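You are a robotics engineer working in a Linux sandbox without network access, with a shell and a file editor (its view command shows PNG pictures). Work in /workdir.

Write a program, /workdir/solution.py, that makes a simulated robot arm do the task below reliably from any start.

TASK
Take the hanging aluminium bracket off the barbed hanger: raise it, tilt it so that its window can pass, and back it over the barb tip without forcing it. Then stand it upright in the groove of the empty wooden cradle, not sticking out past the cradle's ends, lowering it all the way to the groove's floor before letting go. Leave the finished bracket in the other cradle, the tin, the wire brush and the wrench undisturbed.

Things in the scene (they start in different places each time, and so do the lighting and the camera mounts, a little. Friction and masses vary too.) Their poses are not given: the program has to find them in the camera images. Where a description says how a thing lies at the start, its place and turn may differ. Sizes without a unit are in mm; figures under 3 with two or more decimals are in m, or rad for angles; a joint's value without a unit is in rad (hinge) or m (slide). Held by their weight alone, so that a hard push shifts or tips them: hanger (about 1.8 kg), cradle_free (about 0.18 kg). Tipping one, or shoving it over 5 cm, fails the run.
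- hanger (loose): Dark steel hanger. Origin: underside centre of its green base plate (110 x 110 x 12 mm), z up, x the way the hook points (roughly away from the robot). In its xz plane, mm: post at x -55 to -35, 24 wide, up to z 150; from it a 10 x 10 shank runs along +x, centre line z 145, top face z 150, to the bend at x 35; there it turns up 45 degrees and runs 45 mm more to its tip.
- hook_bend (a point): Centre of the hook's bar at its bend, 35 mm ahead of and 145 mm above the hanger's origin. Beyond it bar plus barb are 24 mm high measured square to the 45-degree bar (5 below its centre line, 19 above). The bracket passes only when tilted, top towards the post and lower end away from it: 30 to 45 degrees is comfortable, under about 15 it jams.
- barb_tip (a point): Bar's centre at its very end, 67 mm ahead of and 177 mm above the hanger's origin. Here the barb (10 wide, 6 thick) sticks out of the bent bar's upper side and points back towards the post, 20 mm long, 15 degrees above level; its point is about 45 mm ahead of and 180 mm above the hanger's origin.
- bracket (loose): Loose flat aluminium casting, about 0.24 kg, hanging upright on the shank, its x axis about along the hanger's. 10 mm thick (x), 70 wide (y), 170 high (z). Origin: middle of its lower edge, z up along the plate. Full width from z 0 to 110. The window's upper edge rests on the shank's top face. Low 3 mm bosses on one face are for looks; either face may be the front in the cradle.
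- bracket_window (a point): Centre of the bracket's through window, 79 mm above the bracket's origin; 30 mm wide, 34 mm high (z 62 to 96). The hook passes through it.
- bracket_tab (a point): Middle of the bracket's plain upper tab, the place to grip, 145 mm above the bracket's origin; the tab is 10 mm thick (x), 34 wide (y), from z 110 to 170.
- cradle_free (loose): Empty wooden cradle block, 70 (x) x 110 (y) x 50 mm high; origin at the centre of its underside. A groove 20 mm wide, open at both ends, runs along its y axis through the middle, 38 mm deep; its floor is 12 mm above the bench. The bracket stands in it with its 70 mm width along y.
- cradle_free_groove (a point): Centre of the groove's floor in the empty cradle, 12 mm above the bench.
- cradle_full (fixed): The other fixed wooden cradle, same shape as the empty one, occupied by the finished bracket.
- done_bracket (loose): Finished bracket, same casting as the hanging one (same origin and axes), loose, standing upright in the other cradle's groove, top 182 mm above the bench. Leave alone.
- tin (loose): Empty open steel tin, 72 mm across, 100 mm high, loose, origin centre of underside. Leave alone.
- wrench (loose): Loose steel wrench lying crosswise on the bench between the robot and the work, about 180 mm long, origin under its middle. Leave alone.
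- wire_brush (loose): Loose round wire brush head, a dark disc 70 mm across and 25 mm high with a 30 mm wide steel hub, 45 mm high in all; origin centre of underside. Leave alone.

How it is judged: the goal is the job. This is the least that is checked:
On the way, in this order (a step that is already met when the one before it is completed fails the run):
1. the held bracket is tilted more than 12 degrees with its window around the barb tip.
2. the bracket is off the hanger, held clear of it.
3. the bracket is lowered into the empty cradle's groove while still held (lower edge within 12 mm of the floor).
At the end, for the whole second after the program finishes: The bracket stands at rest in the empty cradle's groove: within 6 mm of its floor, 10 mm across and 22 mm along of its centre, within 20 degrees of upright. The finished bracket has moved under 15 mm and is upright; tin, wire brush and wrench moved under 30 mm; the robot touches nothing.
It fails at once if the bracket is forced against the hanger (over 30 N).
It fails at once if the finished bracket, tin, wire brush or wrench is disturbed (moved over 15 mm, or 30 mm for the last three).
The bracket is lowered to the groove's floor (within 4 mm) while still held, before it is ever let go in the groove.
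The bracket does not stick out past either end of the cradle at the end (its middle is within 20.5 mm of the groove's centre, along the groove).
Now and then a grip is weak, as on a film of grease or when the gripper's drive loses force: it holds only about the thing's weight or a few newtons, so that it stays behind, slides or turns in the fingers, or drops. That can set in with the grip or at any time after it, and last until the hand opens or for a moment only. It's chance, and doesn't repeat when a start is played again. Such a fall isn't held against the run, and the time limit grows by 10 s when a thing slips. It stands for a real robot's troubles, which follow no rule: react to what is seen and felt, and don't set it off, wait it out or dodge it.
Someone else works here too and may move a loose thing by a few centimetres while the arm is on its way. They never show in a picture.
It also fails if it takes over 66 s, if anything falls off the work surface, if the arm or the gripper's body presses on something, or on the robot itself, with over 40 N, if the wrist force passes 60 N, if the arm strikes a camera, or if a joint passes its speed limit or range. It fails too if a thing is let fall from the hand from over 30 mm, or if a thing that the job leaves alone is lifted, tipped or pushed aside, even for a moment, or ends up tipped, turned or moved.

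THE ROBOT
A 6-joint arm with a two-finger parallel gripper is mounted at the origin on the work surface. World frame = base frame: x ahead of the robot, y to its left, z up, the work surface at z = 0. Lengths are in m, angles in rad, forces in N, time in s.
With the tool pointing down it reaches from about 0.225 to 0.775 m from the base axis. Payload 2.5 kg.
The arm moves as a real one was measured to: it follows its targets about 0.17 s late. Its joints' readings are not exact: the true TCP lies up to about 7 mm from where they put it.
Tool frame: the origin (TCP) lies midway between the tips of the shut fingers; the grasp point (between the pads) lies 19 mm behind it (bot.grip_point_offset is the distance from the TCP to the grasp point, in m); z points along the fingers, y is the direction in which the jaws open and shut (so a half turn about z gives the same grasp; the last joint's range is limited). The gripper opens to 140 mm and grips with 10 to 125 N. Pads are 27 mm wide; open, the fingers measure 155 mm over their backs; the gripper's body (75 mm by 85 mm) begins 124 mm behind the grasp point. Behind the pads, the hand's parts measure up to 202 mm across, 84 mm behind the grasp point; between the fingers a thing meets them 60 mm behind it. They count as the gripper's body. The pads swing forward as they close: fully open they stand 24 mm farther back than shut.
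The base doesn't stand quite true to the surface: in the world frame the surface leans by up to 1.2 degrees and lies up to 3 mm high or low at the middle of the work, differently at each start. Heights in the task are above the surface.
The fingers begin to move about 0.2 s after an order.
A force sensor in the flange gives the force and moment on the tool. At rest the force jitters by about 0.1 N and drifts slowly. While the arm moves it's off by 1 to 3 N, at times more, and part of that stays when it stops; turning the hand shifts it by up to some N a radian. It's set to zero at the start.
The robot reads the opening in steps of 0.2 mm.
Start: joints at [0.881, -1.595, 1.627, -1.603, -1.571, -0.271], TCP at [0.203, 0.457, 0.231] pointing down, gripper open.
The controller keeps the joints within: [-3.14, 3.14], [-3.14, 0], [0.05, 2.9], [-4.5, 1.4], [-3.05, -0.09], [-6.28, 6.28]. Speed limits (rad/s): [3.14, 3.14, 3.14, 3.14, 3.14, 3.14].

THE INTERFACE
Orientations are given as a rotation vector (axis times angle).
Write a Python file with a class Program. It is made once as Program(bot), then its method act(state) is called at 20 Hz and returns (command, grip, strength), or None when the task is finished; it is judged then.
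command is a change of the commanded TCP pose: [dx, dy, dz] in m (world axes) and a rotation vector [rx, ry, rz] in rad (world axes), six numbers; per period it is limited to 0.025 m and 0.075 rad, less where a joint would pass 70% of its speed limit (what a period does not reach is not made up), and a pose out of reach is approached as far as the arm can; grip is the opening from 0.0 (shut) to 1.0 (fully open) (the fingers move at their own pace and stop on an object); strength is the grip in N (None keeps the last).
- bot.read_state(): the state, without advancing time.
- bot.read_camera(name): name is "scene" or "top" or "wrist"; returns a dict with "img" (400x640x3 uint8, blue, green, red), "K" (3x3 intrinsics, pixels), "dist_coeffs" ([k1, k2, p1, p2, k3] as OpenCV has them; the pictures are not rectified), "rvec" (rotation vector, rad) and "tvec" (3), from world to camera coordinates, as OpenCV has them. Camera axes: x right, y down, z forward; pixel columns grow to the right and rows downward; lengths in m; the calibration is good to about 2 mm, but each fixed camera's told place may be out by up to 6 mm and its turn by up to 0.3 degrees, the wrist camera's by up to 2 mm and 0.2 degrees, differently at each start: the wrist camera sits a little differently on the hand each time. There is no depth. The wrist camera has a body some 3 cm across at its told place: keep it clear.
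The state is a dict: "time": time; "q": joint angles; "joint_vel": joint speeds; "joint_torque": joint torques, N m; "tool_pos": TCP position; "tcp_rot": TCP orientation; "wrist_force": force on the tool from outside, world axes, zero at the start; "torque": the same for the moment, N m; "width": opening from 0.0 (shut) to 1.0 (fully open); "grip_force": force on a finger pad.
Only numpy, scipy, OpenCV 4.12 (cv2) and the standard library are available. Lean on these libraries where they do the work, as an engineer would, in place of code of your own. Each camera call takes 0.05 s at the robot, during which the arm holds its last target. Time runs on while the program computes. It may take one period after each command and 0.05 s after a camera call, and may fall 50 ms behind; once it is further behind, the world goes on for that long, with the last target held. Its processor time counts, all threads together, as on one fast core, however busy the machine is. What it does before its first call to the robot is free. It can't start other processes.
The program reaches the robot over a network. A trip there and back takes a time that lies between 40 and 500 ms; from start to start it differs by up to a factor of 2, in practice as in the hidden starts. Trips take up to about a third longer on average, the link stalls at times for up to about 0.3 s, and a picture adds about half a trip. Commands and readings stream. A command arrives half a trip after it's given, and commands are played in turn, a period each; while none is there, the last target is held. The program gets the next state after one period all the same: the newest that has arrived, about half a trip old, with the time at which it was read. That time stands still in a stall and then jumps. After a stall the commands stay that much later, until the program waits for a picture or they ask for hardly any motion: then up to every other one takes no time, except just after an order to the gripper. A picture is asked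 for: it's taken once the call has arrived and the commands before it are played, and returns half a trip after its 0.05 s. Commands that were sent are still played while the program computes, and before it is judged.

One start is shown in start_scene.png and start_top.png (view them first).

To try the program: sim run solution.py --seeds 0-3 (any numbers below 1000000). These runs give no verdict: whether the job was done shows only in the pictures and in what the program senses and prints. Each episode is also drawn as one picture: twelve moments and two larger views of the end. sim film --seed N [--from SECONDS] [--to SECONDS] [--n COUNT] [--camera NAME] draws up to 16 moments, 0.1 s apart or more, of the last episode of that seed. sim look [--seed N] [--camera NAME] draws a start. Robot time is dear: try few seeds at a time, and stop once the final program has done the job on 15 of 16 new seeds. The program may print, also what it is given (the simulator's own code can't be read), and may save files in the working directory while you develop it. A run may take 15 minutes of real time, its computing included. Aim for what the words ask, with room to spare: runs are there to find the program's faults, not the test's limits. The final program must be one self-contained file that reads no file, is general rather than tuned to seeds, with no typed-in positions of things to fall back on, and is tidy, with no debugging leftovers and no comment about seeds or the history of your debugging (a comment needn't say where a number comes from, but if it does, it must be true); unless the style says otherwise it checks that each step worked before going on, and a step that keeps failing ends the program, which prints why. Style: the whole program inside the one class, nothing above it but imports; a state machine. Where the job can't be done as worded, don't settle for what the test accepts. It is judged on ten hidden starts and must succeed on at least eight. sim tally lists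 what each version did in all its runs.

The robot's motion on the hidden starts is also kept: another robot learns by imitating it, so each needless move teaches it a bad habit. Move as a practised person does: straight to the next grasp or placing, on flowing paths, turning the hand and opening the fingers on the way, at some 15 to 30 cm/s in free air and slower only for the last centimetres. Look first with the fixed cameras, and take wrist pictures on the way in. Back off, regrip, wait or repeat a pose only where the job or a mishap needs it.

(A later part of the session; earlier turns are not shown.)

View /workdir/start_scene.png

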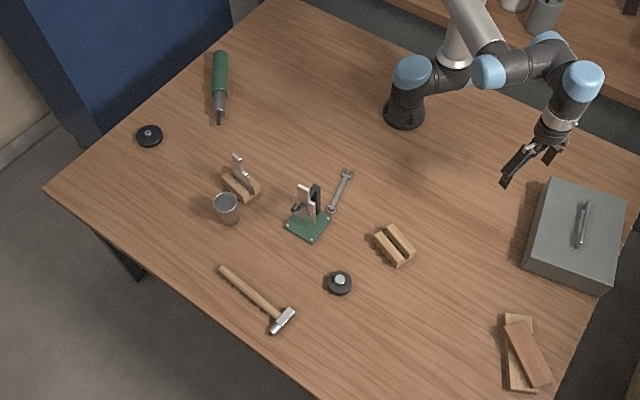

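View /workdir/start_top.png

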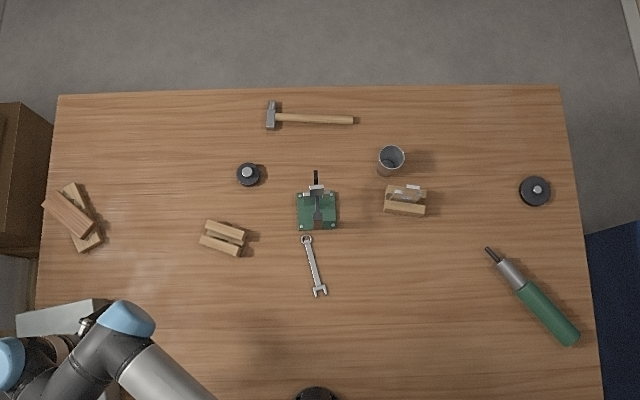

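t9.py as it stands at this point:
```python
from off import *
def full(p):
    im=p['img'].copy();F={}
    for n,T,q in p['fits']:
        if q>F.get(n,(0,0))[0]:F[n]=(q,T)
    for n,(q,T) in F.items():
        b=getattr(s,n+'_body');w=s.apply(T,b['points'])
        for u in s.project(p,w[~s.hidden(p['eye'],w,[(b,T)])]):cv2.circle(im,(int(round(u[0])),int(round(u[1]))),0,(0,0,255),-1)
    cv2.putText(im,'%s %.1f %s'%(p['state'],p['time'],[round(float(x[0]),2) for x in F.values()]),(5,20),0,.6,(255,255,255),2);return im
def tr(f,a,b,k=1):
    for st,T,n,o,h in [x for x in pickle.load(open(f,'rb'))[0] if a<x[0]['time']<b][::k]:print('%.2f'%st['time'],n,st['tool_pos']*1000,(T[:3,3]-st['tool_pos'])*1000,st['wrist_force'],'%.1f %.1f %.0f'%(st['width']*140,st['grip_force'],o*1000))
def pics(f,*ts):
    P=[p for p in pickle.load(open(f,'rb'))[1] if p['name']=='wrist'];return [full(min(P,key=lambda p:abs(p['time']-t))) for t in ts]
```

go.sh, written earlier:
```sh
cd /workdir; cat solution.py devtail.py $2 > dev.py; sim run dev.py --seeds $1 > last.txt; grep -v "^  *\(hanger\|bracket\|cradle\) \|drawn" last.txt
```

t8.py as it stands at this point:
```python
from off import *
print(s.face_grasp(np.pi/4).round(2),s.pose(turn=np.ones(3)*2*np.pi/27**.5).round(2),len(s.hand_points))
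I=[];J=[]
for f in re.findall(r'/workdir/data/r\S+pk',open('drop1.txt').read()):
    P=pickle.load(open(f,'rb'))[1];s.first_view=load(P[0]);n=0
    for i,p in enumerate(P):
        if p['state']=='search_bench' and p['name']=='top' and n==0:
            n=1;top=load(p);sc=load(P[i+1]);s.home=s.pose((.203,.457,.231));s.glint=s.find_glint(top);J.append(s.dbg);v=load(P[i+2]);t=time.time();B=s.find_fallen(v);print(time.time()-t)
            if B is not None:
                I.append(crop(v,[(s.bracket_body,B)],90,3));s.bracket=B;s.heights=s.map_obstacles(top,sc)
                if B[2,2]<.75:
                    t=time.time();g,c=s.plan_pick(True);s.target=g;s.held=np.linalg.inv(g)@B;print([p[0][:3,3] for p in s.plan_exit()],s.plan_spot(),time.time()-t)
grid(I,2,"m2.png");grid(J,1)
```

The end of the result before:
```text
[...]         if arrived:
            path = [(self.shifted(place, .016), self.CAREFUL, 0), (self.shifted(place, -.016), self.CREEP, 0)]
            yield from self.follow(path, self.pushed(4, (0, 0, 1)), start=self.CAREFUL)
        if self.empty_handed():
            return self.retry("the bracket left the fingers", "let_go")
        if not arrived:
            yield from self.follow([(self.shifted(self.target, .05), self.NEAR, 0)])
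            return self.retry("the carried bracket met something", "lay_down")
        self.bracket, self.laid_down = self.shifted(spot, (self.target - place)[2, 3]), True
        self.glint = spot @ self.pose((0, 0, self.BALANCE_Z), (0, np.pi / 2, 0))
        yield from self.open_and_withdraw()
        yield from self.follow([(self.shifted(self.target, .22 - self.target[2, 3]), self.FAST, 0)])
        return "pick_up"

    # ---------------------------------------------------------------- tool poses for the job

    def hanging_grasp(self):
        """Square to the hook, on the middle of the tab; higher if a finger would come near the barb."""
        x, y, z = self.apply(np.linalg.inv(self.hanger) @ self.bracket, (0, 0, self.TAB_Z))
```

```bash
cd /workdir; python3 -c "
from t9 import *
D=re.findall(r'/workdir/data/r\S+pk',open('drop4.txt').read());L=last()
tr(D[0],8.6,10.3);print();tr(L[0],4.9,6.8,2)
grid(pics(D[0],9.2,9.7)+pics(L[0],5.1,6.5)+pics(D[1],9.6,12.3,18.2)+pics(D[2],10.4,13.2),3)
"; grep -A12 "seed 30:" last.txt | grep "bracket\|hanger"; grep -A26 "seed 27:" drop4.txt | grep "cradle\|bracket";sim film --seed 31 --from 27 --to 37.8 --n 12; cp $(ls -t pics/part* | head -1) m2.png
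```

View /workdir/m.png

View /workdir/m2.png

```text
8.61 carry [676.3   51.96 352.02] [ 38.49 -49.84 -76.09] [ 0.84  0.93 -0.91] 9.2 15.0 0
8.65 carry [682.95  43.43 349.41] [ 31.98 -41.3  -87.35] [ 1.3  -0.72 -1.18] 9.2 15.0 0
8.70 carry [690.37  33.83 344.81] [ 24.7  -31.69 -95.87] [ 0.44 -0.6  -0.21] 9.2 15.0 0
8.75 carry [696.88  25.32 338.58] [  18.3   -23.18 -101.06] [ 0.55 -0.12 -0.12] 9.2 15.0 0
8.81 carry [703.22  17.1  329.29] [  12.06  -14.94 -101.49] [ 1.02 -0.54 -0.85] 9.2 15.0 0
8.85 carry [706.84  12.44 321.24] [   8.52  -10.29 -101.41] [ 1.67 -0.37 -1.07] 9.2 15.0 0
8.91 carry [710.69   7.66 308.43] [  4.74  -5.5  -94.97] [ 1.14 -0.16 -1.29] 9.2 15.0 0
8.96 carry [712.84   5.11 296.08] [  2.64  -2.94 -88.57] [ 0.79 -0.08 -1.17] 9.2 15.0 0
9.01 carry [714.18   3.65 283.2 ] [  1.37  -1.48 -81.16] [-0.52  0.66 -1.75] 9.2 15.0 0
9.06 carry [714.94   2.87 270.18] [  0.64  -0.7  -71.94] [-0.33  0.65 -2.46] 9.2 15.0 0
9.11 carry [715.3    2.48 257.61] [  0.3   -0.3  -61.48] [-0.4   1.33 -1.98] 9.2 15.0 0
9.16 lower [715.47   2.3  246.01] [ -1.62   1.02 -49.46] [-0.39  0.66 -3.6 ] 9.2 15.0 0
9.52 lower [717.84   1.43 205.76] [ 0. -0.  0.] [-2.73 -1.21 56.61] 9.2 26.3 0
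9.56 lower [718.02   1.42 205.09] [-0.17  0.01  1.33] [-3.43 -1.06 59.25] 9.2 27.5 0
9.82 lower [717.55   1.5  205.94] [ 0.29 -0.06  2.36] [-1.83  0.26  8.81] 9.2 20.3 0
9.86 lower [717.61   1.48 205.97] [ 0.23 -0.05  5.49] [-1.76  0.25  6.53] 9.2 20.0 0
9.92 lower [717.66   1.48 206.03] [ 0.18 -0.05  8.59] [-0.74  0.7   2.72] 9.2 17.9 0
9.97 lower [717.66   1.51 206.21] [ 0.18 -0.08 10.3 ] [ 0.05  0.52 -1.83] 9.2 16.9 0
10.01 lower [717.63   1.49 206.8 ] [ 0.21 -0.06 10.37] [ 0.35  0.67 -2.9 ] 9.2 16.9 0
10.06 lower [717.62   1.48 208.39] [-1.57  1.12  8.58] [ 0.35  1.09 -2.26] 9.2 16.8 0
10.27 lower [717.83   1.44 215.75] [-4.93  3.22  0.86] [-0.22  0.63 -1.5 ] 9.2 16.9 0

4.93 grasp [ 410.34 -167.79  176.99] [ 0.02 -0.02 -0.18] [-0.74 -0.75 -0.02] 15.2 0.0 0
5.04 grasp [ 410.41 -167.86  176.97] [-0.05  0.05 -0.15] [-1.08 -0.59  2.16] 9.6 21.3 0
5.27 tilt [ 410.41 -167.87  176.97] [-0.55 -0.06  1.93] [-1.26 -0.75  2.52] 9.6 21.3 0
5.37 tilt [ 410.36 -167.85  177.04] [-1.36 -0.28  5.55] [-0.32 -0.82 -1.36] 9.6 20.8 0
5.46 tilt [ 409.95 -167.75  177.99] [-1.66 -0.55  7.73] [-0.27 -0.75 -2.12] 9.6 20.3 0
5.57 tilt [ 409.28 -167.94  181.  ] [-1.31 -0.43  6.4 ] [-0.26 -0.56 -2.  ] 9.6 18.5 0
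5.67 tilt [ 408.55 -168.09  183.92] [-0.51 -0.26  3.72] [-0.38 -1.17 -2.37] 9.6 18.3 0
5.77 tilt [ 408.14 -168.23  186.07] [ 0.17 -0.05  1.48] [-0.46 -0.65 -2.93] 9.6 18.3 0
5.86 tilt [ 408.04 -168.23  186.95] [0.69 0.07 0.46] [-0.16 -0.47 -2.58] 9.6 18.3 0
5.97 tilt [ 408.16 -168.07  187.13] [1.16 0.07 0.04] [ 0.5  -0.27 -2.37] 9.6 18.3 0
6.07 tilt [ 408.32 -167.76  186.92] [ 1.78 -0.02 -0.3 ] [-0.06 -0.85 -1.54] 9.6 18.3 0
6.17 tilt [ 408.44 -167.25  186.38] [ 2.44 -0.33 -0.43] [-0.41 -0.94 -2.63] 9.6 18.3 0
6.27 tilt [ 408.7  -166.63  185.56] [ 2.76 -0.78 -0.11] [-0.76 -1.55 -3.09] 9.6 18.3 0
6.36 tilt [ 409.17 -166.18  184.76] [ 2.68 -1.13  0.36] [-0.48 -1.11 -3.09] 9.6 18.3 0
6.47 tilt [ 410.01 -166.16  184.29] [ 2.02 -1.11  0.69] [-1.21 -0.27 -3.31] 9.6 18.3 0
6.79 rehang [ 411.68 -167.22  184.62] [-0.46 -0.3  -0.54] [-0.75 -0.87 -3.36] 9.6 18.3 0
          hanger [5.0, -3.7, -1.5, 0.5, -0.9, 0.7] 0.77
          bracket [4.3, -3.3, -1.4, 1.0, -0.2, -1.5] 0.61
          hanger [0.4, 0.8, 1.3, 0.3, -0.2, 0.2] 0.84
          bracket [0.4, 0.0, 1.4, -0.0, -0.6, 2.2] 0.68
          bracket [-0.3, -0.5, -4.1, -0.3, 0.1, 0.0] 0.69
  peaks (forces smoothed over 0.04 s; joint_speed as a share of its limit): {'wrist_N': 59.86, 'joint_speed': 0.47}; upsets: ['cradle_free was moved 32 mm at 9.0 s']
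          bracket [18.0, 2.2, 8.0, -0.2, -1.5, 2.0] 0.88
          bracket [0.2, -0.5, 1.0, -0.3, 0.3, -3.1] 0.7
          bracket [-0.4, 0.0, 1.5, 0.0, 0.0, 0.0] 0.75
          bracket [0.4, 2.5, 0.4, 0.6, -0.0, -0.0] 0.63
          cradle [-30.0, 14.3, 10.3, 0.7, -0.9, 0.2] 0.83
          bracket [-1.1, -0.1, -8.6, 0.0, 0.1, 0.0] 0.45
          cradle [0.3, 0.2, 0.8, 0.0, 0.0, -0.1] 0.81
    10.1 s: the bracket did not reach the middle of the groove's floor
          bracket [0.6, -0.2, -1.4, -0.0, 0.1, -0.0] 0.64
          cradle [0.2, -0.2, 1.3, -0.0, -0.0, 0.0] 0.86
picture: /workdir/pics/part_2_31.png
```

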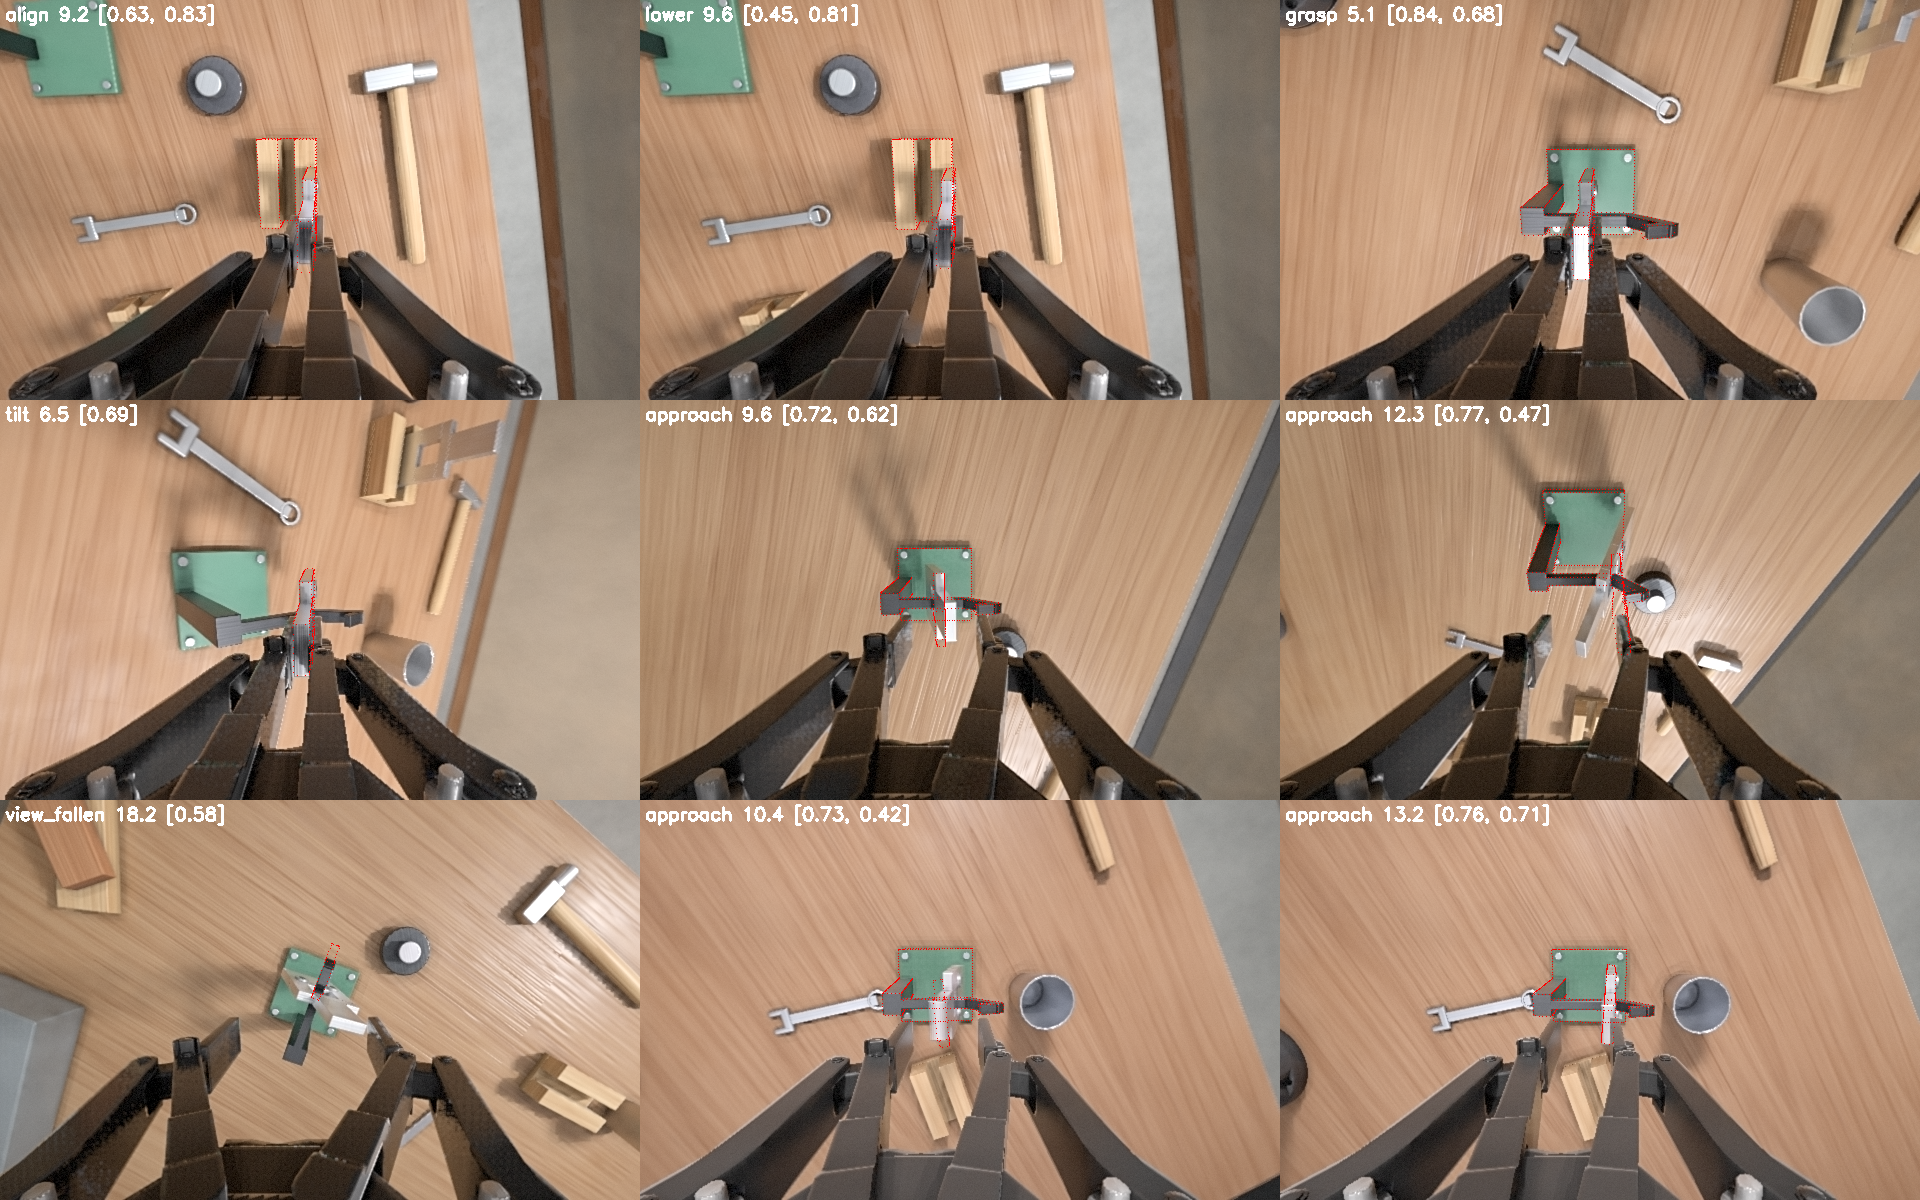

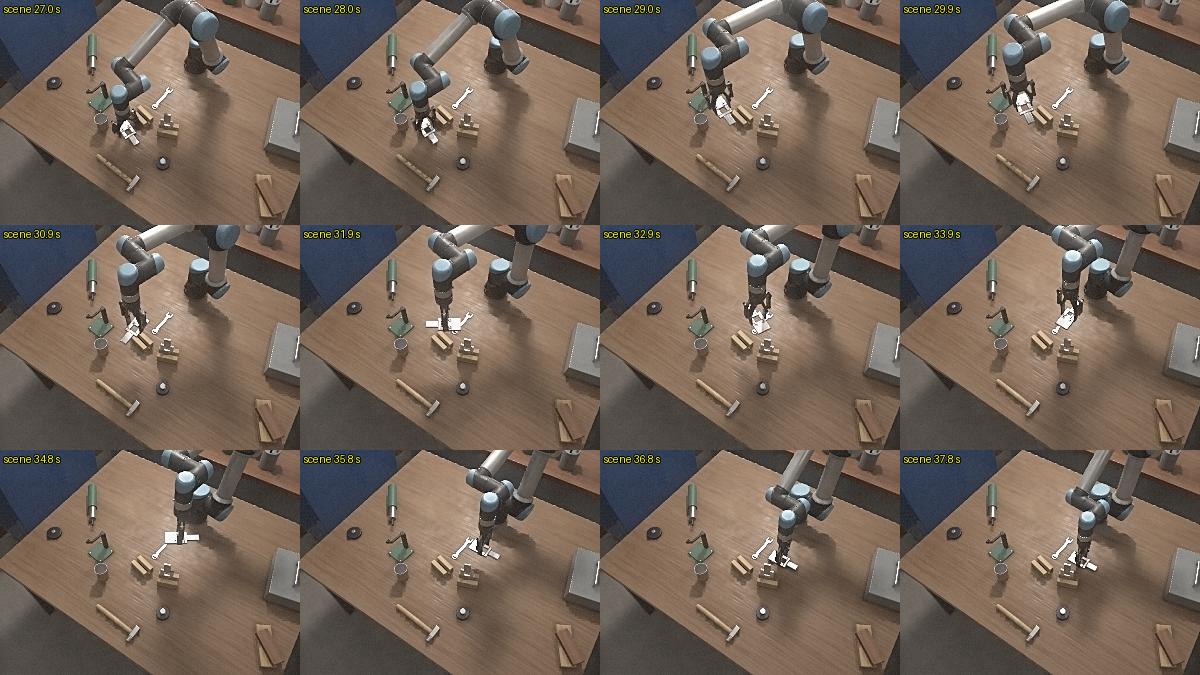

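```bash
cd /workdir && wc -l solution.py && sed -n 1,520p solution.py
```

```bash
cd /workdir && sed -n 520,1100p solution.py
```

```bash
cd /workdir && cat go.sh devtail.py drop.py drop3.py drop4.py off.py t9.py t7.py; sim tally
```

```text
1045 solution.py
from collections import deque

import cv2
import numpy as np
from scipy.optimize import approx_fprime
from scipy.spatial.transform import Rotation


class Program:
    """Takes the bracket off the barbed hanger and stands it in the empty cradle.

    A state machine. A state is a method that returns the name of the next state; while it moves
    the arm it yields one tool pose per period.
      The job:  survey, approach, grasp, tilt, unhook, carry, align, lower, release, inspect.
      Mishaps:  rehang, let_hang, regain, bring, let_go, retake, search_bench, view_fallen, pick_up, lay_down.
    Poses are 4x4 matrices; units are m, rad, N and s.
    """

    DT = 0.05

    # Bodies as boxes: centre and half sizes in mm, pitch in degrees.
    HANGER = [(0, 0, 6, 55, 55, 6, 0), (-45, 0, 81, 10, 12, 69, 0), (0, 0, 145, 35, 5, 5, 0),
              (50.9, 0, 160.9, 22.5, 5, 5, -45), (54.7, 0, 177.4, 10, 5, 3, 15)]
    BRACKET = [(0, 0, 31, 5, 35, 31, 0), (0, 25, 79, 5, 10, 17, 0), (0, -25, 79, 5, 10, 17, 0),
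               (0, 0, 103, 5, 35, 7, 0), (0, 0, 140, 5, 17, 30, 0)]
    CRADLE = [(0, 0, 6, 35, 55, 6, 0), (22.5, 0, 31, 12.5, 55, 19, 0), (-22.5, 0, 31, 12.5, 55, 19, 0)]
    # The hand opened to PICK_OPENING: pads, links, body with wrist, camera.
    HAND = [(0, 51, -42, 14, 5, 34, 0), (0, -51, -42, 14, 5, 34, 0), (0, 70, -110, 18, 31, 38, 0),
            (0, -70, -110, 18, 31, 38, 0), (0, 0, -270, 45, 45, 127, 0), (68, 11, -225, 20, 20, 20, 0)]
    WINDOW_Z, WINDOW_TOP, TAB_Z = 0.079, 0.096, 0.145   # on the bracket
    BALANCE_Z = 0.072                                   # its centre of mass
    SHANK_Z, BARB_Z = 0.15, 0.18                        # upper faces on the hanger
    FLOOR_Z, RIM_Z = 0.012, 0.05                        # on the cradle
    STROKE = 0.14

    # Tool pointing down with its jaws along x.
    DOWN = np.array([[0, 1, 0, 0], [1, 0, 0, 0], [0, 0, -1, 0], [0, 0, 0, 1.0]])
    # How far a thing standing on the bench may be from its guessed pose (x, y, z, turns).
    STANDING = np.array([.02, .02, .004, .015, .015, .2])
    # Corners and cell size of the obstacle map.
    MAP_LO, MAP_HI, MAP_CELL = np.array([.1, -.7]), np.array([.9, .7]), .005

    TILT = np.radians(39)
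    CARRY_Z = 0.22      # height of the carried bracket's lower edge: above all else on the bench
    READY_Z = 0.064     # the same for the last look before the groove
    # Holding the tab: ample for the weight, yet it slides before the wrist is overloaded.
    OPENING, STRENGTH = 0.048, 15
    # Taking a fallen bracket from the bench.
    PICK_OPENING, PICK_STRENGTH = 0.092, 55
    # Speeds from free flight down to feeling for contact, and the acceleration along a path.
    FAST, NEAR, CAREFUL, SLOW, CREEP = 0.28, 0.12, 0.06, 0.025, 0.012
    ACCEL = 0.7
    LEVER = 0.25        # path length that one radian of turning counts as
    TRIES = 4

    def __init__(self, bot):
        self.bot = bot
        self.hanger_body, self.bracket_body, self.cradle_body = map(self.solid, (self.HANGER, self.BRACKET, self.CRADLE))
        self.hand_points = np.concatenate([self.grid(box[3:6], .02) + box[:3] for box in np.divide(self.HAND, 1000)])
        self.hanger = self.bracket = self.cradle = None     # poses in the world
        self.held = None                                    # bracket's pose in the tool frame
        self.leaning = False                                # taken from the bench by a leaning hand, not by the tab
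        self.set_down = False                               # let go only after reaching the groove's floor
        self.laid_down = False                              # a fallen bracket was already moved to a free spot
        self.mount = None                                   # tool's pose in the wrist camera's frame
        self.camera_shift = np.zeros(3)                     # correction of that camera's told place
        self.home = self.first_view = None                  # start pose, first top picture
        self.fixed_views = None                             # pictures taken after a fall
        self.bodies = self.heights = None                   # obstacles: known bodies, and a map of the rest
        self.blocked = []                                   # grasps of a fallen bracket that failed
        self.glint = None                                   # rough place and long axis of a fallen bracket
        self.opening, self.strength = self.STROKE, self.STRENGTH
        self.yaw = 0.0                                      # the hand's turn, not wrapped
        self.forces = deque(maxlen=4)
        self.stale = 0                                      # periods without a new reading
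        self.failures = {}
        self.state = self.target = None
        self.machine = self.run()

    def act(self, state):
        self.stale = self.stale + 1 if self.state and state["time"] == self.state["time"] else 0
        self.state = state
        self.forces.append(np.array(state["wrist_force"]))
        if self.target is None:
            self.home = self.target = self.tool()
        goal = next(self.machine, None)
        if goal is None:
            return None
        command = np.r_[goal[:3, 3] - self.target[:3, 3], self.rotvec(goal @ np.linalg.inv(self.target))]
        self.target = goal
        return command, self.opening / self.STROKE, self.strength

    def run(self):
        name = "survey"
        while name not in ("done", "failed"):
            outcome = getattr(self, name)()
            name = outcome if isinstance(outcome, str) else (yield from outcome)

    def retry(self, why, state):
        """Names the state that deals with a mishap, or gives up if it keeps happening."""
        self.failures[why] = self.failures.get(why, 0) + 1
        if self.failures[why] >= self.TRIES:
            print(f"Giving up: {why}, {self.TRIES} times.")
            return "failed"
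        print(f"{self.state['time']:.1f} s: {why}")
        return state

    # ---------------------------------------------------------------- states of the job

    def survey(self):
        """Find the hanger and the empty cradle with the fixed cameras."""
        top, scene = self.picture("top"), self.picture("scene")
        camera = self.bot.read_camera("wrist")
        self.mount = self.pose(camera["tvec"], camera["rvec"]) @ self.tool()
        cradles = self.find_cradles(top, 3)
        self.first_view, self.hanger = top, self.find_hanger(top, scene)
        self.cradle = next((T for T, occupied in cradles if not occupied), None)
        if self.hanger is None or self.cradle is None:
            return self.retry("hanger or empty cradle not found", "survey")
        self.bracket = self.hanger @ self.pose((0, 0, self.SHANK_Z - self.WINDOW_TOP))
        return "approach"

    def approach(self):
        """Bring the hand just above the tab and measure hanger and bracket with the wrist camera."""
        self.opening, self.strength, self.leaning = self.OPENING, self.STRENGTH, False
        yield from self.follow(self.arc_to(self.shifted(self.hanging_grasp(), .066), .04), end=self.SLOW)
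        view = self.picture("wrist")
        hanger = self.relocate(view, self.hanger_body, self.hanger, .054)
        bracket = None if hanger is None else self.find_hanging(view, hanger)
        if bracket is None:
            return self.retry("no bracket seen on the hanger", "search_bench")
        self.hanger, self.bracket = hanger, bracket
        return "grasp"

    def grasp(self):
        """Straddle the tab, close, and measure how the bracket sits in the hand."""
        if not (yield from self.take_tab(self.hanging_grasp())):
            return self.retry("the fingers did not get the tab", "let_hang")
        view = self.picture("wrist")
        hanger = self.relocate(view, self.hanger_body, self.hanger, .012, [(self.bracket_body, self.bracket)])
        bracket = None if hanger is None else self.find_gripped(view, hanger)
        if bracket is None:
            return self.retry("the gripped bracket was not seen on the hook", "let_hang")
        # The tab lies midway between the pads, so what it seems to be off by is the camera's error.
        held = np.linalg.inv(view["tool"]) @ bracket
        error = np.array([0, self.apply(held, (0, 0, self.TAB_Z))[1], 0])
        self.camera_shift -= error
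        self.held = self.pose(-error) @ held
        self.hanger = self.pose(-view["tool"][:3, :3] @ error) @ hanger
        return "tilt"

    def tilt(self):
        """Raise the bracket off the shank, tilt it on the way to the bend, and see that it came along."""
        x, z, along = self.window_on_hook()
        if along > .015:    # it came to rest on the barb after a slip
            path = [(self.on_hook(x, z + .004, .15), self.CAREFUL, .004), (self.on_bar(along), self.NEAR, 0)]
        else:
            path = [(self.on_hook(min(x, .02), .144, .05), self.CAREFUL, .008),
                    (self.on_hook((min(x, .02) + .03) / 2, .146, self.TILT / 2), self.FAST, .02),
                    (self.on_bar(.002), self.FAST, 0)]
        if not (yield from self.follow(path, self.pushed(9), end=self.SLOW)):
            return self.retry("the bracket snagged while being tilted", "rehang")
        if self.check_hold(self.picture("wrist"), [(self.hanger_body, self.hanger)]) != "firm":
            return self.retry("the bracket slipped on the hook", "rehang")
        return "unhook"

    def unhook(self):
        """Back the window along the bar and over the barb."""
        path = [(self.on_bar(.058), self.CAREFUL, 0)]
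        if not (yield from self.follow(path, self.pushed(5), start=self.SLOW, end=self.CAREFUL)):
            return self.retry("the bracket caught on the barb or slipped", "rehang")
        return "carry"

    def carry(self):
        """Leave the hook, swing the bracket upright and bring it over the groove."""
        clear = self.hanger @ self.pose((.115, 0, self.CARRY_Z), (0, -self.TILT / 3, 0)) @ np.linalg.inv(self.held)
        path = [(self.on_bar(.08), self.NEAR, .02), (clear, self.FAST, .05), *self.down_to_cradle()]
        if not (yield from self.follow(path, self.pushed(10), start=self.CAREFUL, end=self.SLOW)):
            return self.retry("the carried bracket slipped or met something", "regain")
        return "align"

    def align(self):
        """Measure the held bracket and the cradle below it in one wrist picture."""
        view = self.picture("wrist")
        if self.check_hold(view) == "gone":
            return self.retry("the bracket left the fingers", "let_go")
        cradle = self.see_cradle(view, view["tool"] @ self.held)
        if cradle is None:
            return self.retry("the cradle was not seen under the bracket", "bring")
        self.cradle = cradle
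        return "lower"

    def lower(self):
        """Ease the lower edge past the rim, go down the groove, and creep until the floor is felt."""
        doubt = .014 if self.leaning else .008
        heights = [(self.READY_Z - .003, self.NEAR), (self.RIM_Z + doubt, self.CAREFUL), (self.RIM_Z - doubt + .002, self.SLOW),
                   (self.FLOOR_Z + doubt, self.CAREFUL), (self.FLOOR_Z - doubt - .005, self.CREEP)]
        path = [(self.in_cradle(min(z, heights[0][0])), speed, .003) for z, speed in heights]
        unloaded = np.median(self.forces, axis=0)[2]
        stopped = not (yield from self.follow(path, self.pushed(4, (0, 0, 1)), start=self.SLOW))
        view = self.picture("wrist")
        felt = stopped and self.bot.read_state()["wrist_force"][2] > unloaded + 1.5
        hold = self.check_hold(view)
        if hold == "gone":
            return self.retry("the bracket left the fingers", "let_go")
        bracket = view["tool"] @ self.held
        cradle = self.see_cradle(view, bracket)
        if cradle is not None:
            self.cradle = cradle
        x, y, z = self.offset(self.cradle, bracket)[:3]
        # A weak grip lets the tab slide up on the floor with hardly any force.
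        if (felt or hold == "slipped") and abs(x) < .009 and abs(y) < .014 and abs(z - self.FLOOR_Z) < doubt + .003:
            return "release"
        yield from self.follow([(self.shifted(self.target, self.READY_Z - z), self.NEAR, 0)])
        return self.retry("the bracket did not reach the middle of the groove's floor", "align")

    def release(self):
        """Open the fingers and draw the hand back."""
        self.set_down = True
        yield from self.open_and_withdraw()
        return "inspect"

    def inspect(self):
        """See that the bracket stands within the groove's ends."""
        view = self.picture("wrist")
        cradle = self.see_cradle(view, self.cradle @ self.pose((0, 0, self.FLOOR_Z)))
        cradle = self.cradle if cradle is None else cradle
        bracket = self.find_standing(view, cradle)
        if bracket is None:
            return self.retry("no bracket seen in the groove", "search_bench")
        self.cradle, self.bracket = cradle, bracket
        if self.set_down and abs(self.offset(cradle, bracket)[1]) < .018:
            return "done"
        return self.retry("the bracket is in the groove but was not set down in its middle", "retake")

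    # ---------------------------------------------------------------- states for mishaps

    def rehang(self):
        """Take the bracket back down the bar and upright, to just above its rest on the shank."""
        if self.check_hold(self.picture("wrist"), [(self.hanger_body, self.hanger)]) != "gone":
            along = self.window_on_hook()[2]
            path = [(self.on_hook(.012, .136, 0), self.FAST, 0)]
            if along > -.012:
                back = self.pose(self.hanger[:3, :3] @ (1, 0, 1) * -max(along, 0) * .5 ** .5) @ self.target
                path = [(back, self.CAREFUL, .005), (self.on_hook(.022, .142, self.TILT / 2), self.FAST, .02)] + path
            yield from self.follow(path, self.pushed(10))
        return "let_hang"

    def let_hang(self):
        """Leave the bracket to the hook and rise for a fresh grip."""
        if self.held is not None:
            x, _, along = self.window_on_hook()
            rest = self.BARB_Z if along > .015 else self.SHANK_Z
            self.bracket = self.hanger @ self.pose((min(x, .025), 0, rest - self.WINDOW_TOP))
        yield from self.open_and_withdraw()
        return "approach"

    def regain(self):
        """After an interrupted carry: is the bracket still in the hand, and is it free of the hook?"""
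        if self.check_hold(self.picture("wrist")) == "gone":
            return "let_go"
        window = self.apply(np.linalg.inv(self.hanger) @ self.target @ self.held, (0, 0, self.WINDOW_Z))
        return "rehang" if np.linalg.norm(window - (.062, 0, self.BARB_Z)) < .018 else "bring"

    def bring(self):
        """Carry the held bracket from wherever it is to above the groove."""
        if self.distance_to(self.in_cradle(0)) > .05:
            up = self.shifted(self.target, max(self.CARRY_Z + .075 - (self.target @ self.held @ (0, 0, .075, 1))[2], 0))
< truncated lines 270-279 >
...le it may have fallen into the groove."""
        self.held, self.opening, self.laid_down = None, max(self.opening, self.OPENING), False
        if self.distance_to(self.cradle) > .06 or self.leaning:
            return "search_bench"
        yield from self.follow([(self.cradle @ self.pose((0, 0, .225)) @ self.DOWN, self.FAST, 0)])
        yield from self.settle()
        return "inspect"

    def retake(self):
        """Grip the tab of a bracket that stands in the groove or on the bench, and lift it."""
        self.opening, self.strength, self.leaning, self.set_down = self.OPENING, self.STRENGTH, False, False
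        if self.bracket[:3, 0] @ self.cradle[:3, 0] < 0:
            self.bracket = self.bracket @ self.pose(turn=(0, 0, np.pi))
        grasp = self.bracket @ self.pose((0, 0, self.TAB_Z - self.bot.grip_point_offset)) @ self.DOWN
        in_groove = np.linalg.norm((self.bracket - self.cradle)[:2, 3]) < .05
        yield from self.follow(self.arc_to(grasp @ self.pose((0, 0, -.07)), .05), end=self.SLOW)
        if not (yield from self.take_tab(grasp)):
            yield from self.open_and_withdraw()
            return self.retry("the fingers did not get the tab", "inspect" if in_groove else "search_bench")
        self.held = np.linalg.inv(grasp) @ self.bracket
        if not in_groove:
            return "bring"
        along = self.pose(self.cradle[:3, 1] * self.offset(self.cradle, self.bracket)[1])
        path = [(along @ self.in_cradle(self.FLOOR_Z + .008), self.NEAR, .005), (self.in_cradle(self.READY_Z), self.NEAR, 0)]
        yield from self.follow(path, self.pushed(15))
        return "align"

    def search_bench(self):
        """Clear the fixed cameras' view and look for the bracket."""
        up = self.shifted(self.target, max(.3 - self.target[2, 3], 0))
        yield from self.follow([(up, self.FAST, .04), *self.arc_to(self.home, .07)])
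        yield from self.settle()
        self.fixed_views = top, _ = self.picture("top"), self.picture("scene")
        cradle = self.relocate(top, self.cradle_body, self.cradle, .054)
        in_groove = cradle is not None and self.occupied(top, cradle)
        if in_groove and self.set_down:
            return "done"
        if in_groove and "no bracket seen in the groove" not in self.failures:
            yield from self.follow(self.arc_to(self.cradle @ self.pose((0, 0, .225)) @ self.DOWN, .06))
            return "inspect"
        if cradle is not None and np.linalg.norm((cradle - self.cradle)[:2, 3]) > .015:
            self.cradle = cradle
        self.glint, self.set_down = self.find_glint(top), False
        if self.glint is None:
            return self.retry("the bracket is neither on the bench nor in the groove", "approach")
        return "view_fallen"

    def view_fallen(self):
        """Measure the fallen bracket from above with the wrist camera."""
        self.opening, self.strength, self.leaning = self.PICK_OPENING, self.PICK_STRENGTH, True
        # The camera goes on the side away from the hanger, so that the hook hides little.
        away = self.glint[:3, 3] - self.hanger[:3, 3]
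        hover = self.pose((*self.glint[:2, 3], .26), (0, 0, np.arctan2(-away[0], away[1]))) @ self.pose((0, -.06, 0)) @ self.DOWN
        yield from self.follow(self.arc_to(hover, .04))
        yield from self.settle()
        bracket = self.find_fallen(self.picture("wrist"))
        if bracket is None:
            return self.retry("the fallen bracket was not seen from close by", "search_bench")
        self.bracket = bracket
        if bracket[2, 2] > .75:
            return "retake"
        if not self.laid_down:
            self.map_obstacles(*self.fixed_views)
        return "pick_up"

    def pick_up(self):
        """Take the fallen bracket with a leaning hand, so that the hand can stand it up."""
        flat = self.bracket[2, 0] > .5
        plan = self.plan_pick(flat)
        if plan is None:
            print("Giving up: the hand has no room to take the fallen bracket.")
            return "failed"
        grasp, cradle = plan
        above = self.shifted(grasp, .26 - grasp[2, 3])
        yield from self.follow([(above, self.FAST, .03), (self.shifted(grasp, .06), self.FAST, 0)], end=self.CAREFUL)
        # Beside a flat plate, feel for the bench; then leave the pads room to swing forward as they close.
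        path = [(self.shifted(grasp, .006), .7 * self.CAREFUL, 0), (self.shifted(grasp, -.009 * flat), self.CREEP, 0)]
        yield from self.follow(path, self.pushed(4, (0, 0, 1)), start=self.CAREFUL)
        if flat:
            yield from self.follow([(self.shifted(self.target, .001) @ self.pose((0, 0, -.0045)), self.CAREFUL, 0)])
        if self.target[2, 3] > grasp[2, 3] + .012 or not (yield from self.close(.07 if flat else .01)):
            self.opening = self.PICK_OPENING
            self.blocked.append(grasp)
            yield from self.settle()
            yield from self.follow([(above, self.FAST, 0)])
            return self.retry("the fingers did not get the fallen bracket", "view_fallen")
        self.held = np.linalg.inv(self.target) @ self.bracket
        lifted = yield from self.follow(self.plan_exit(), self.pushed(9))
        if self.empty_handed():
            return self.retry("the bracket left the fingers", "let_go")
        if not lifted:
            print("Giving up: the fallen bracket is caught on something.")
            return "failed"
        if cradle is None:
            return "lay_down"
        self.cradle = cradle
        return "bring"

    def lay_down(self):
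        """Put the fallen bracket in a free spot where the leaning hand can take it."""
        spot = self.plan_spot()
        place = spot @ np.linalg.inv(self.held)
        path = [(self.shifted(place, .25), self.FAST, .04), (self.shifted(place, .04), self.FAST, 0)]
        arrived = yield from self.follow(path, self.pushed(15), end=self.CAREFUL)
        if arrived:
            path = [(self.shifted(place, .016), self.CAREFUL, 0), (self.shifted(place, -.016), self.CREEP, 0)]
            yield from self.follow(path, self.pushed(4, (0, 0, 1)), start=self.CAREFUL)
        if self.empty_handed():
            return self.retry("the bracket left the fingers", "let_go")
        if not arrived:
            yield from self.follow([(self.shifted(self.target, .05), self.NEAR, 0)])
            return self.retry("the carried bracket met something", "lay_down")
        self.bracket, self.laid_down = self.shifted(spot, (self.target - place)[2, 3]), True
        self.glint = spot @ self.pose((0, 0, self.BALANCE_Z), (0, np.pi / 2, 0))
        yield from self.open_and_withdraw()
        yield from self.follow([(self.shifted(self.target, .22 - self.target[2, 3]), self.FAST, 0)])
        return "pick_up"

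    # ---------------------------------------------------------------- tool poses for the job

    def hanging_grasp(self):
        """Square to the hook, on the middle of the tab; higher if a finger would come near the barb."""
        x, y, z = self.apply(np.linalg.inv(self.hanger) @ self.bracket, (0, 0, self.TAB_Z))
        roll = self.offset(self.hanger, self.bracket)[3]
        depth = self.bot.grip_point_offset - np.interp(x, (.006, .012), (0, .008))
        return self.hanger @ self.pose((x, y, z), (roll * (abs(roll) > .1), 0, 0)) @ self.DOWN @ self.pose((0, 0, depth))

    def on_hook(self, x, z, tilt):
        """Puts the held bracket's window at (x, z) on the hanger, its top tilted towards the post."""
        bracket = self.pose((x, 0, z), (0, -tilt, 0)) @ self.pose((0, 0, -self.WINDOW_Z))
        return self.hanger @ bracket @ np.linalg.inv(self.held)

    def on_bar(self, along):
        """Centres the tilted window on bar plus barb (7 mm above the bar's axis), `along` past the bend."""
        return self.on_hook(.035 + (along - .007) * .5 ** .5, .145 + (along + .007) * .5 ** .5, self.TILT)

    def window_on_hook(self):
        """The held bracket's window on the hanger: x, z, and the way along the bar past the bend."""
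        x, _, z = self.apply(np.linalg.inv(self.hanger) @ self.target @ self.held, (0, 0, self.WINDOW_Z))
        return x, z, (x - .035 + z - .145) * .5 ** .5

    def in_cradle(self, z):
        """Holds the bracket upright on the groove's axis with its lower edge z above the bench."""
        return self.cradle @ self.pose((0, 0, z)) @ np.linalg.inv(self.held)

    def down_to_cradle(self):
        return [(self.in_cradle(self.CARRY_Z), self.FAST, .08), (self.in_cradle(self.READY_Z + .02), self.FAST, 0),
                (self.in_cradle(self.READY_Z + .01 * self.leaning), self.NEAR, 0)]

    def arc_to(self, goal, lift):
        """Waypoints that come down on the goal from above, unless the hand is there already."""
        over = [(self.shifted(goal, lift), self.FAST, .1)] if self.distance_to(goal) > .08 else []
        return over + [(goal, self.FAST, 0)]

    def distance_to(self, T):
        return np.linalg.norm((T - self.target)[:2, 3])

    # ---------------------------------------------------------------- planning for a fallen bracket

    def edge_grasp(self, z, lean, side=1):
        """Tool in the frame of a bracket lying x up: pads on its edges at z, hand leaning towards the tab."""
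        G = np.eye(4)
        G[:3, 2], G[:3, 0] = (-np.cos(lean), 0, -np.sin(lean)), np.multiply((np.sin(lean), 0, -np.cos(lean)), side)
        G[:3, 1] = np.cross(G[:3, 2], G[:3, 0])
        # The pads' lowest corner comes level with the plate's underside.
        G[:3, 3] = (-.005 + .0135 * abs(np.sin(lean)), 0, z - .0135 * np.cos(lean) * np.clip(lean / .5, -1, 1))
        return G @ self.pose((0, 0, .0045))

    def face_grasp(self, lean):
        """Tool in the frame of a bracket standing y up on its side: pads on its faces, hand leaning towards the tab."""
        return self.pose((0, .012, .092), (lean - np.pi / 2, 0, 0)) @ self.DOWN

    def plan_pick(self, flat):
        """The best grasp, with the cradle's frame to place it by, or None for that if it must be laid down first."""
        direct, relay = [], []
        for lean in np.radians((45, 35, 55)):
            for G in [self.edge_grasp(z, lean) for z in (self.BALANCE_Z, .085)] if flat else [self.face_grasp(lean)]:
                for cradle in (self.cradle, self.cradle @ self.pose(turn=(0, 0, np.pi))):
                    place = cradle @ self.pose((0, 0, self.FLOOR_Z)) @ G
                    cost = self.descent_cost(place) + 100 * (not self.reachable(self.shifted(place, self.CARRY_Z)))
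                    direct.append((cost + abs(lean - np.pi / 4) + 20 * G[2, 3], self.bracket @ G, cradle))
        least = min(cost for cost, _, _ in direct)
        if flat and not self.laid_down:
            relay = [(least + 2 + abs(lean) + 10 * abs(z - self.BALANCE_Z), self.bracket @ self.edge_grasp(z, lean, side), None)
                     for z in (self.BALANCE_Z, .05, .098, .025) for lean in np.radians((0, 20, -20)) for side in (1, -1)]
        options = [(cost + self.descent_cost(grasp), grasp, cradle) for cost, grasp, cradle in direct + relay]
        cost, grasp, cradle = min(options, key=lambda option: option[0])
        return (grasp, cradle) if cost < 60 else None

    def plan_exit(self):
        """Waypoints that lift the picked bracket, first drawing it out from under the hook if it lies there."""
        plate = self.apply(self.held, self.bracket_body["points"][::2])
        x, y, _ = self.apply(np.linalg.inv(self.hanger) @ self.target, plate).T
        out = lifted = self.shifted(self.target, .02)
        if ((abs(x - .018) < .065) & (abs(y) < .02)).any():
            options = []
            for slide in (.04, .08, .12, .16):
                for angle in np.arange(12) * np.pi / 6:
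                    step = slide * np.array([np.cos(angle), np.sin(angle), 0])
                    shifts = [step * k for k in np.arange(.2, 1, .2)] + [step + (0, 0, z) for z in np.arange(0, .2, .02)]
                    poses = np.array([self.pose(shift) @ lifted for shift in shifts])
                    cost = self.crowding(poses, np.r_[self.hand_points, plate]).sum() + 20 * slide
                    options.append((cost, self.pose(step) @ lifted))
            out = min(options, key=lambda option: option[0])[1]
        return [(lifted, self.CAREFUL, .005), (out, self.CAREFUL, .01), (self.shifted(out, .26 - out[2, 3]), self.FAST, 0)]

    def plan_spot(self):
        """A pose flat on the bench with room for the bracket, the hand as it is now, and the leaning hand."""
        flat = self.pose(turn=(0, -np.pi / 2, 0)) @ self.pose((.005, 0, -self.BALANCE_Z))
        spots = np.array([self.pose((x, y, 0), (0, 0, a)) @ flat for x in np.arange(.3, .66, .05)
                          for y in np.arange(-.4, .41, .05) for a in np.arange(8) * np.pi / 4])
        heading = (self.target @ self.held)[:3, 2]
        tools = (np.linalg.inv(self.held), self.edge_grasp(self.BALANCE_Z, np.pi / 4))
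        points = np.concatenate([self.bracket_body["points"][::3] * (1, 1.5, 1.1) - (0, 0, .008)]
                                + [self.apply(T, self.hand_points[::3]) for T in tools])
        cost = self.crowding(spots, points) + [self.distance_to(T) + np.linalg.norm((T - self.cradle)[:2, 3]) - .2 * T[:3, 2] @ heading for T in spots]
        cost += [100 * (not all(self.reachable(self.shifted(spot @ T, z)) for T in tools for z in (0, .25))) for spot in spots]
        return spots[cost.argmin()]

    def descent_cost(self, tool):
        poses = np.array([self.shifted(tool, z) for z in np.arange(0, .18, .02)])
        tried = any(np.abs(tool - T).max() < .1 and np.abs(tool - T)[:3, 3].max() < .012 for T in self.blocked)
        return self.crowding(poses, self.hand_points).max() + 30 * tried + 100 * (not self.reachable(tool))

    def crowding(self, poses, points):
        """For each pose, how many of the points lie in the obstacle map or close to a known body."""
        world = points @ poses[:, :3, :3].transpose(0, 2, 1) + poses[:, None, :3, 3]
        cells = np.clip(np.rint((world[..., :2] - self.MAP_LO) / self.MAP_CELL).astype(int), 0, np.array(self.heights.shape) - 1)
        inside = self.heights[cells[..., 0], cells[..., 1]] > np.maximum(world[..., 2], 0)
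        for body, T in self.bodies:
            for frame, half in zip(body["frames"], body["halves"]):
                inside |= (abs(self.apply(np.linalg.inv(T @ frame), world)) < half + .01).all(-1)
        return inside.sum(1)

    @staticmethod
    def reachable(tool):
        """Whether the elbow would be neither folded nor stretched, going by the arm's link lengths."""
        wrist = tool[:3, 3] - .343 * tool[:3, 2]
        radius = np.hypot(*wrist[:2])
        out, up = tool[:2, 2] @ wrist[:2] / radius, tool[2, 2]
        link = .1 / np.hypot(out, up)
        span = np.hypot(np.sqrt(max(radius ** 2 - .133 ** 2, 0)) + link * up, wrist[2] - link * out - .163)
        return radius > .26 and .27 < span < .79
```

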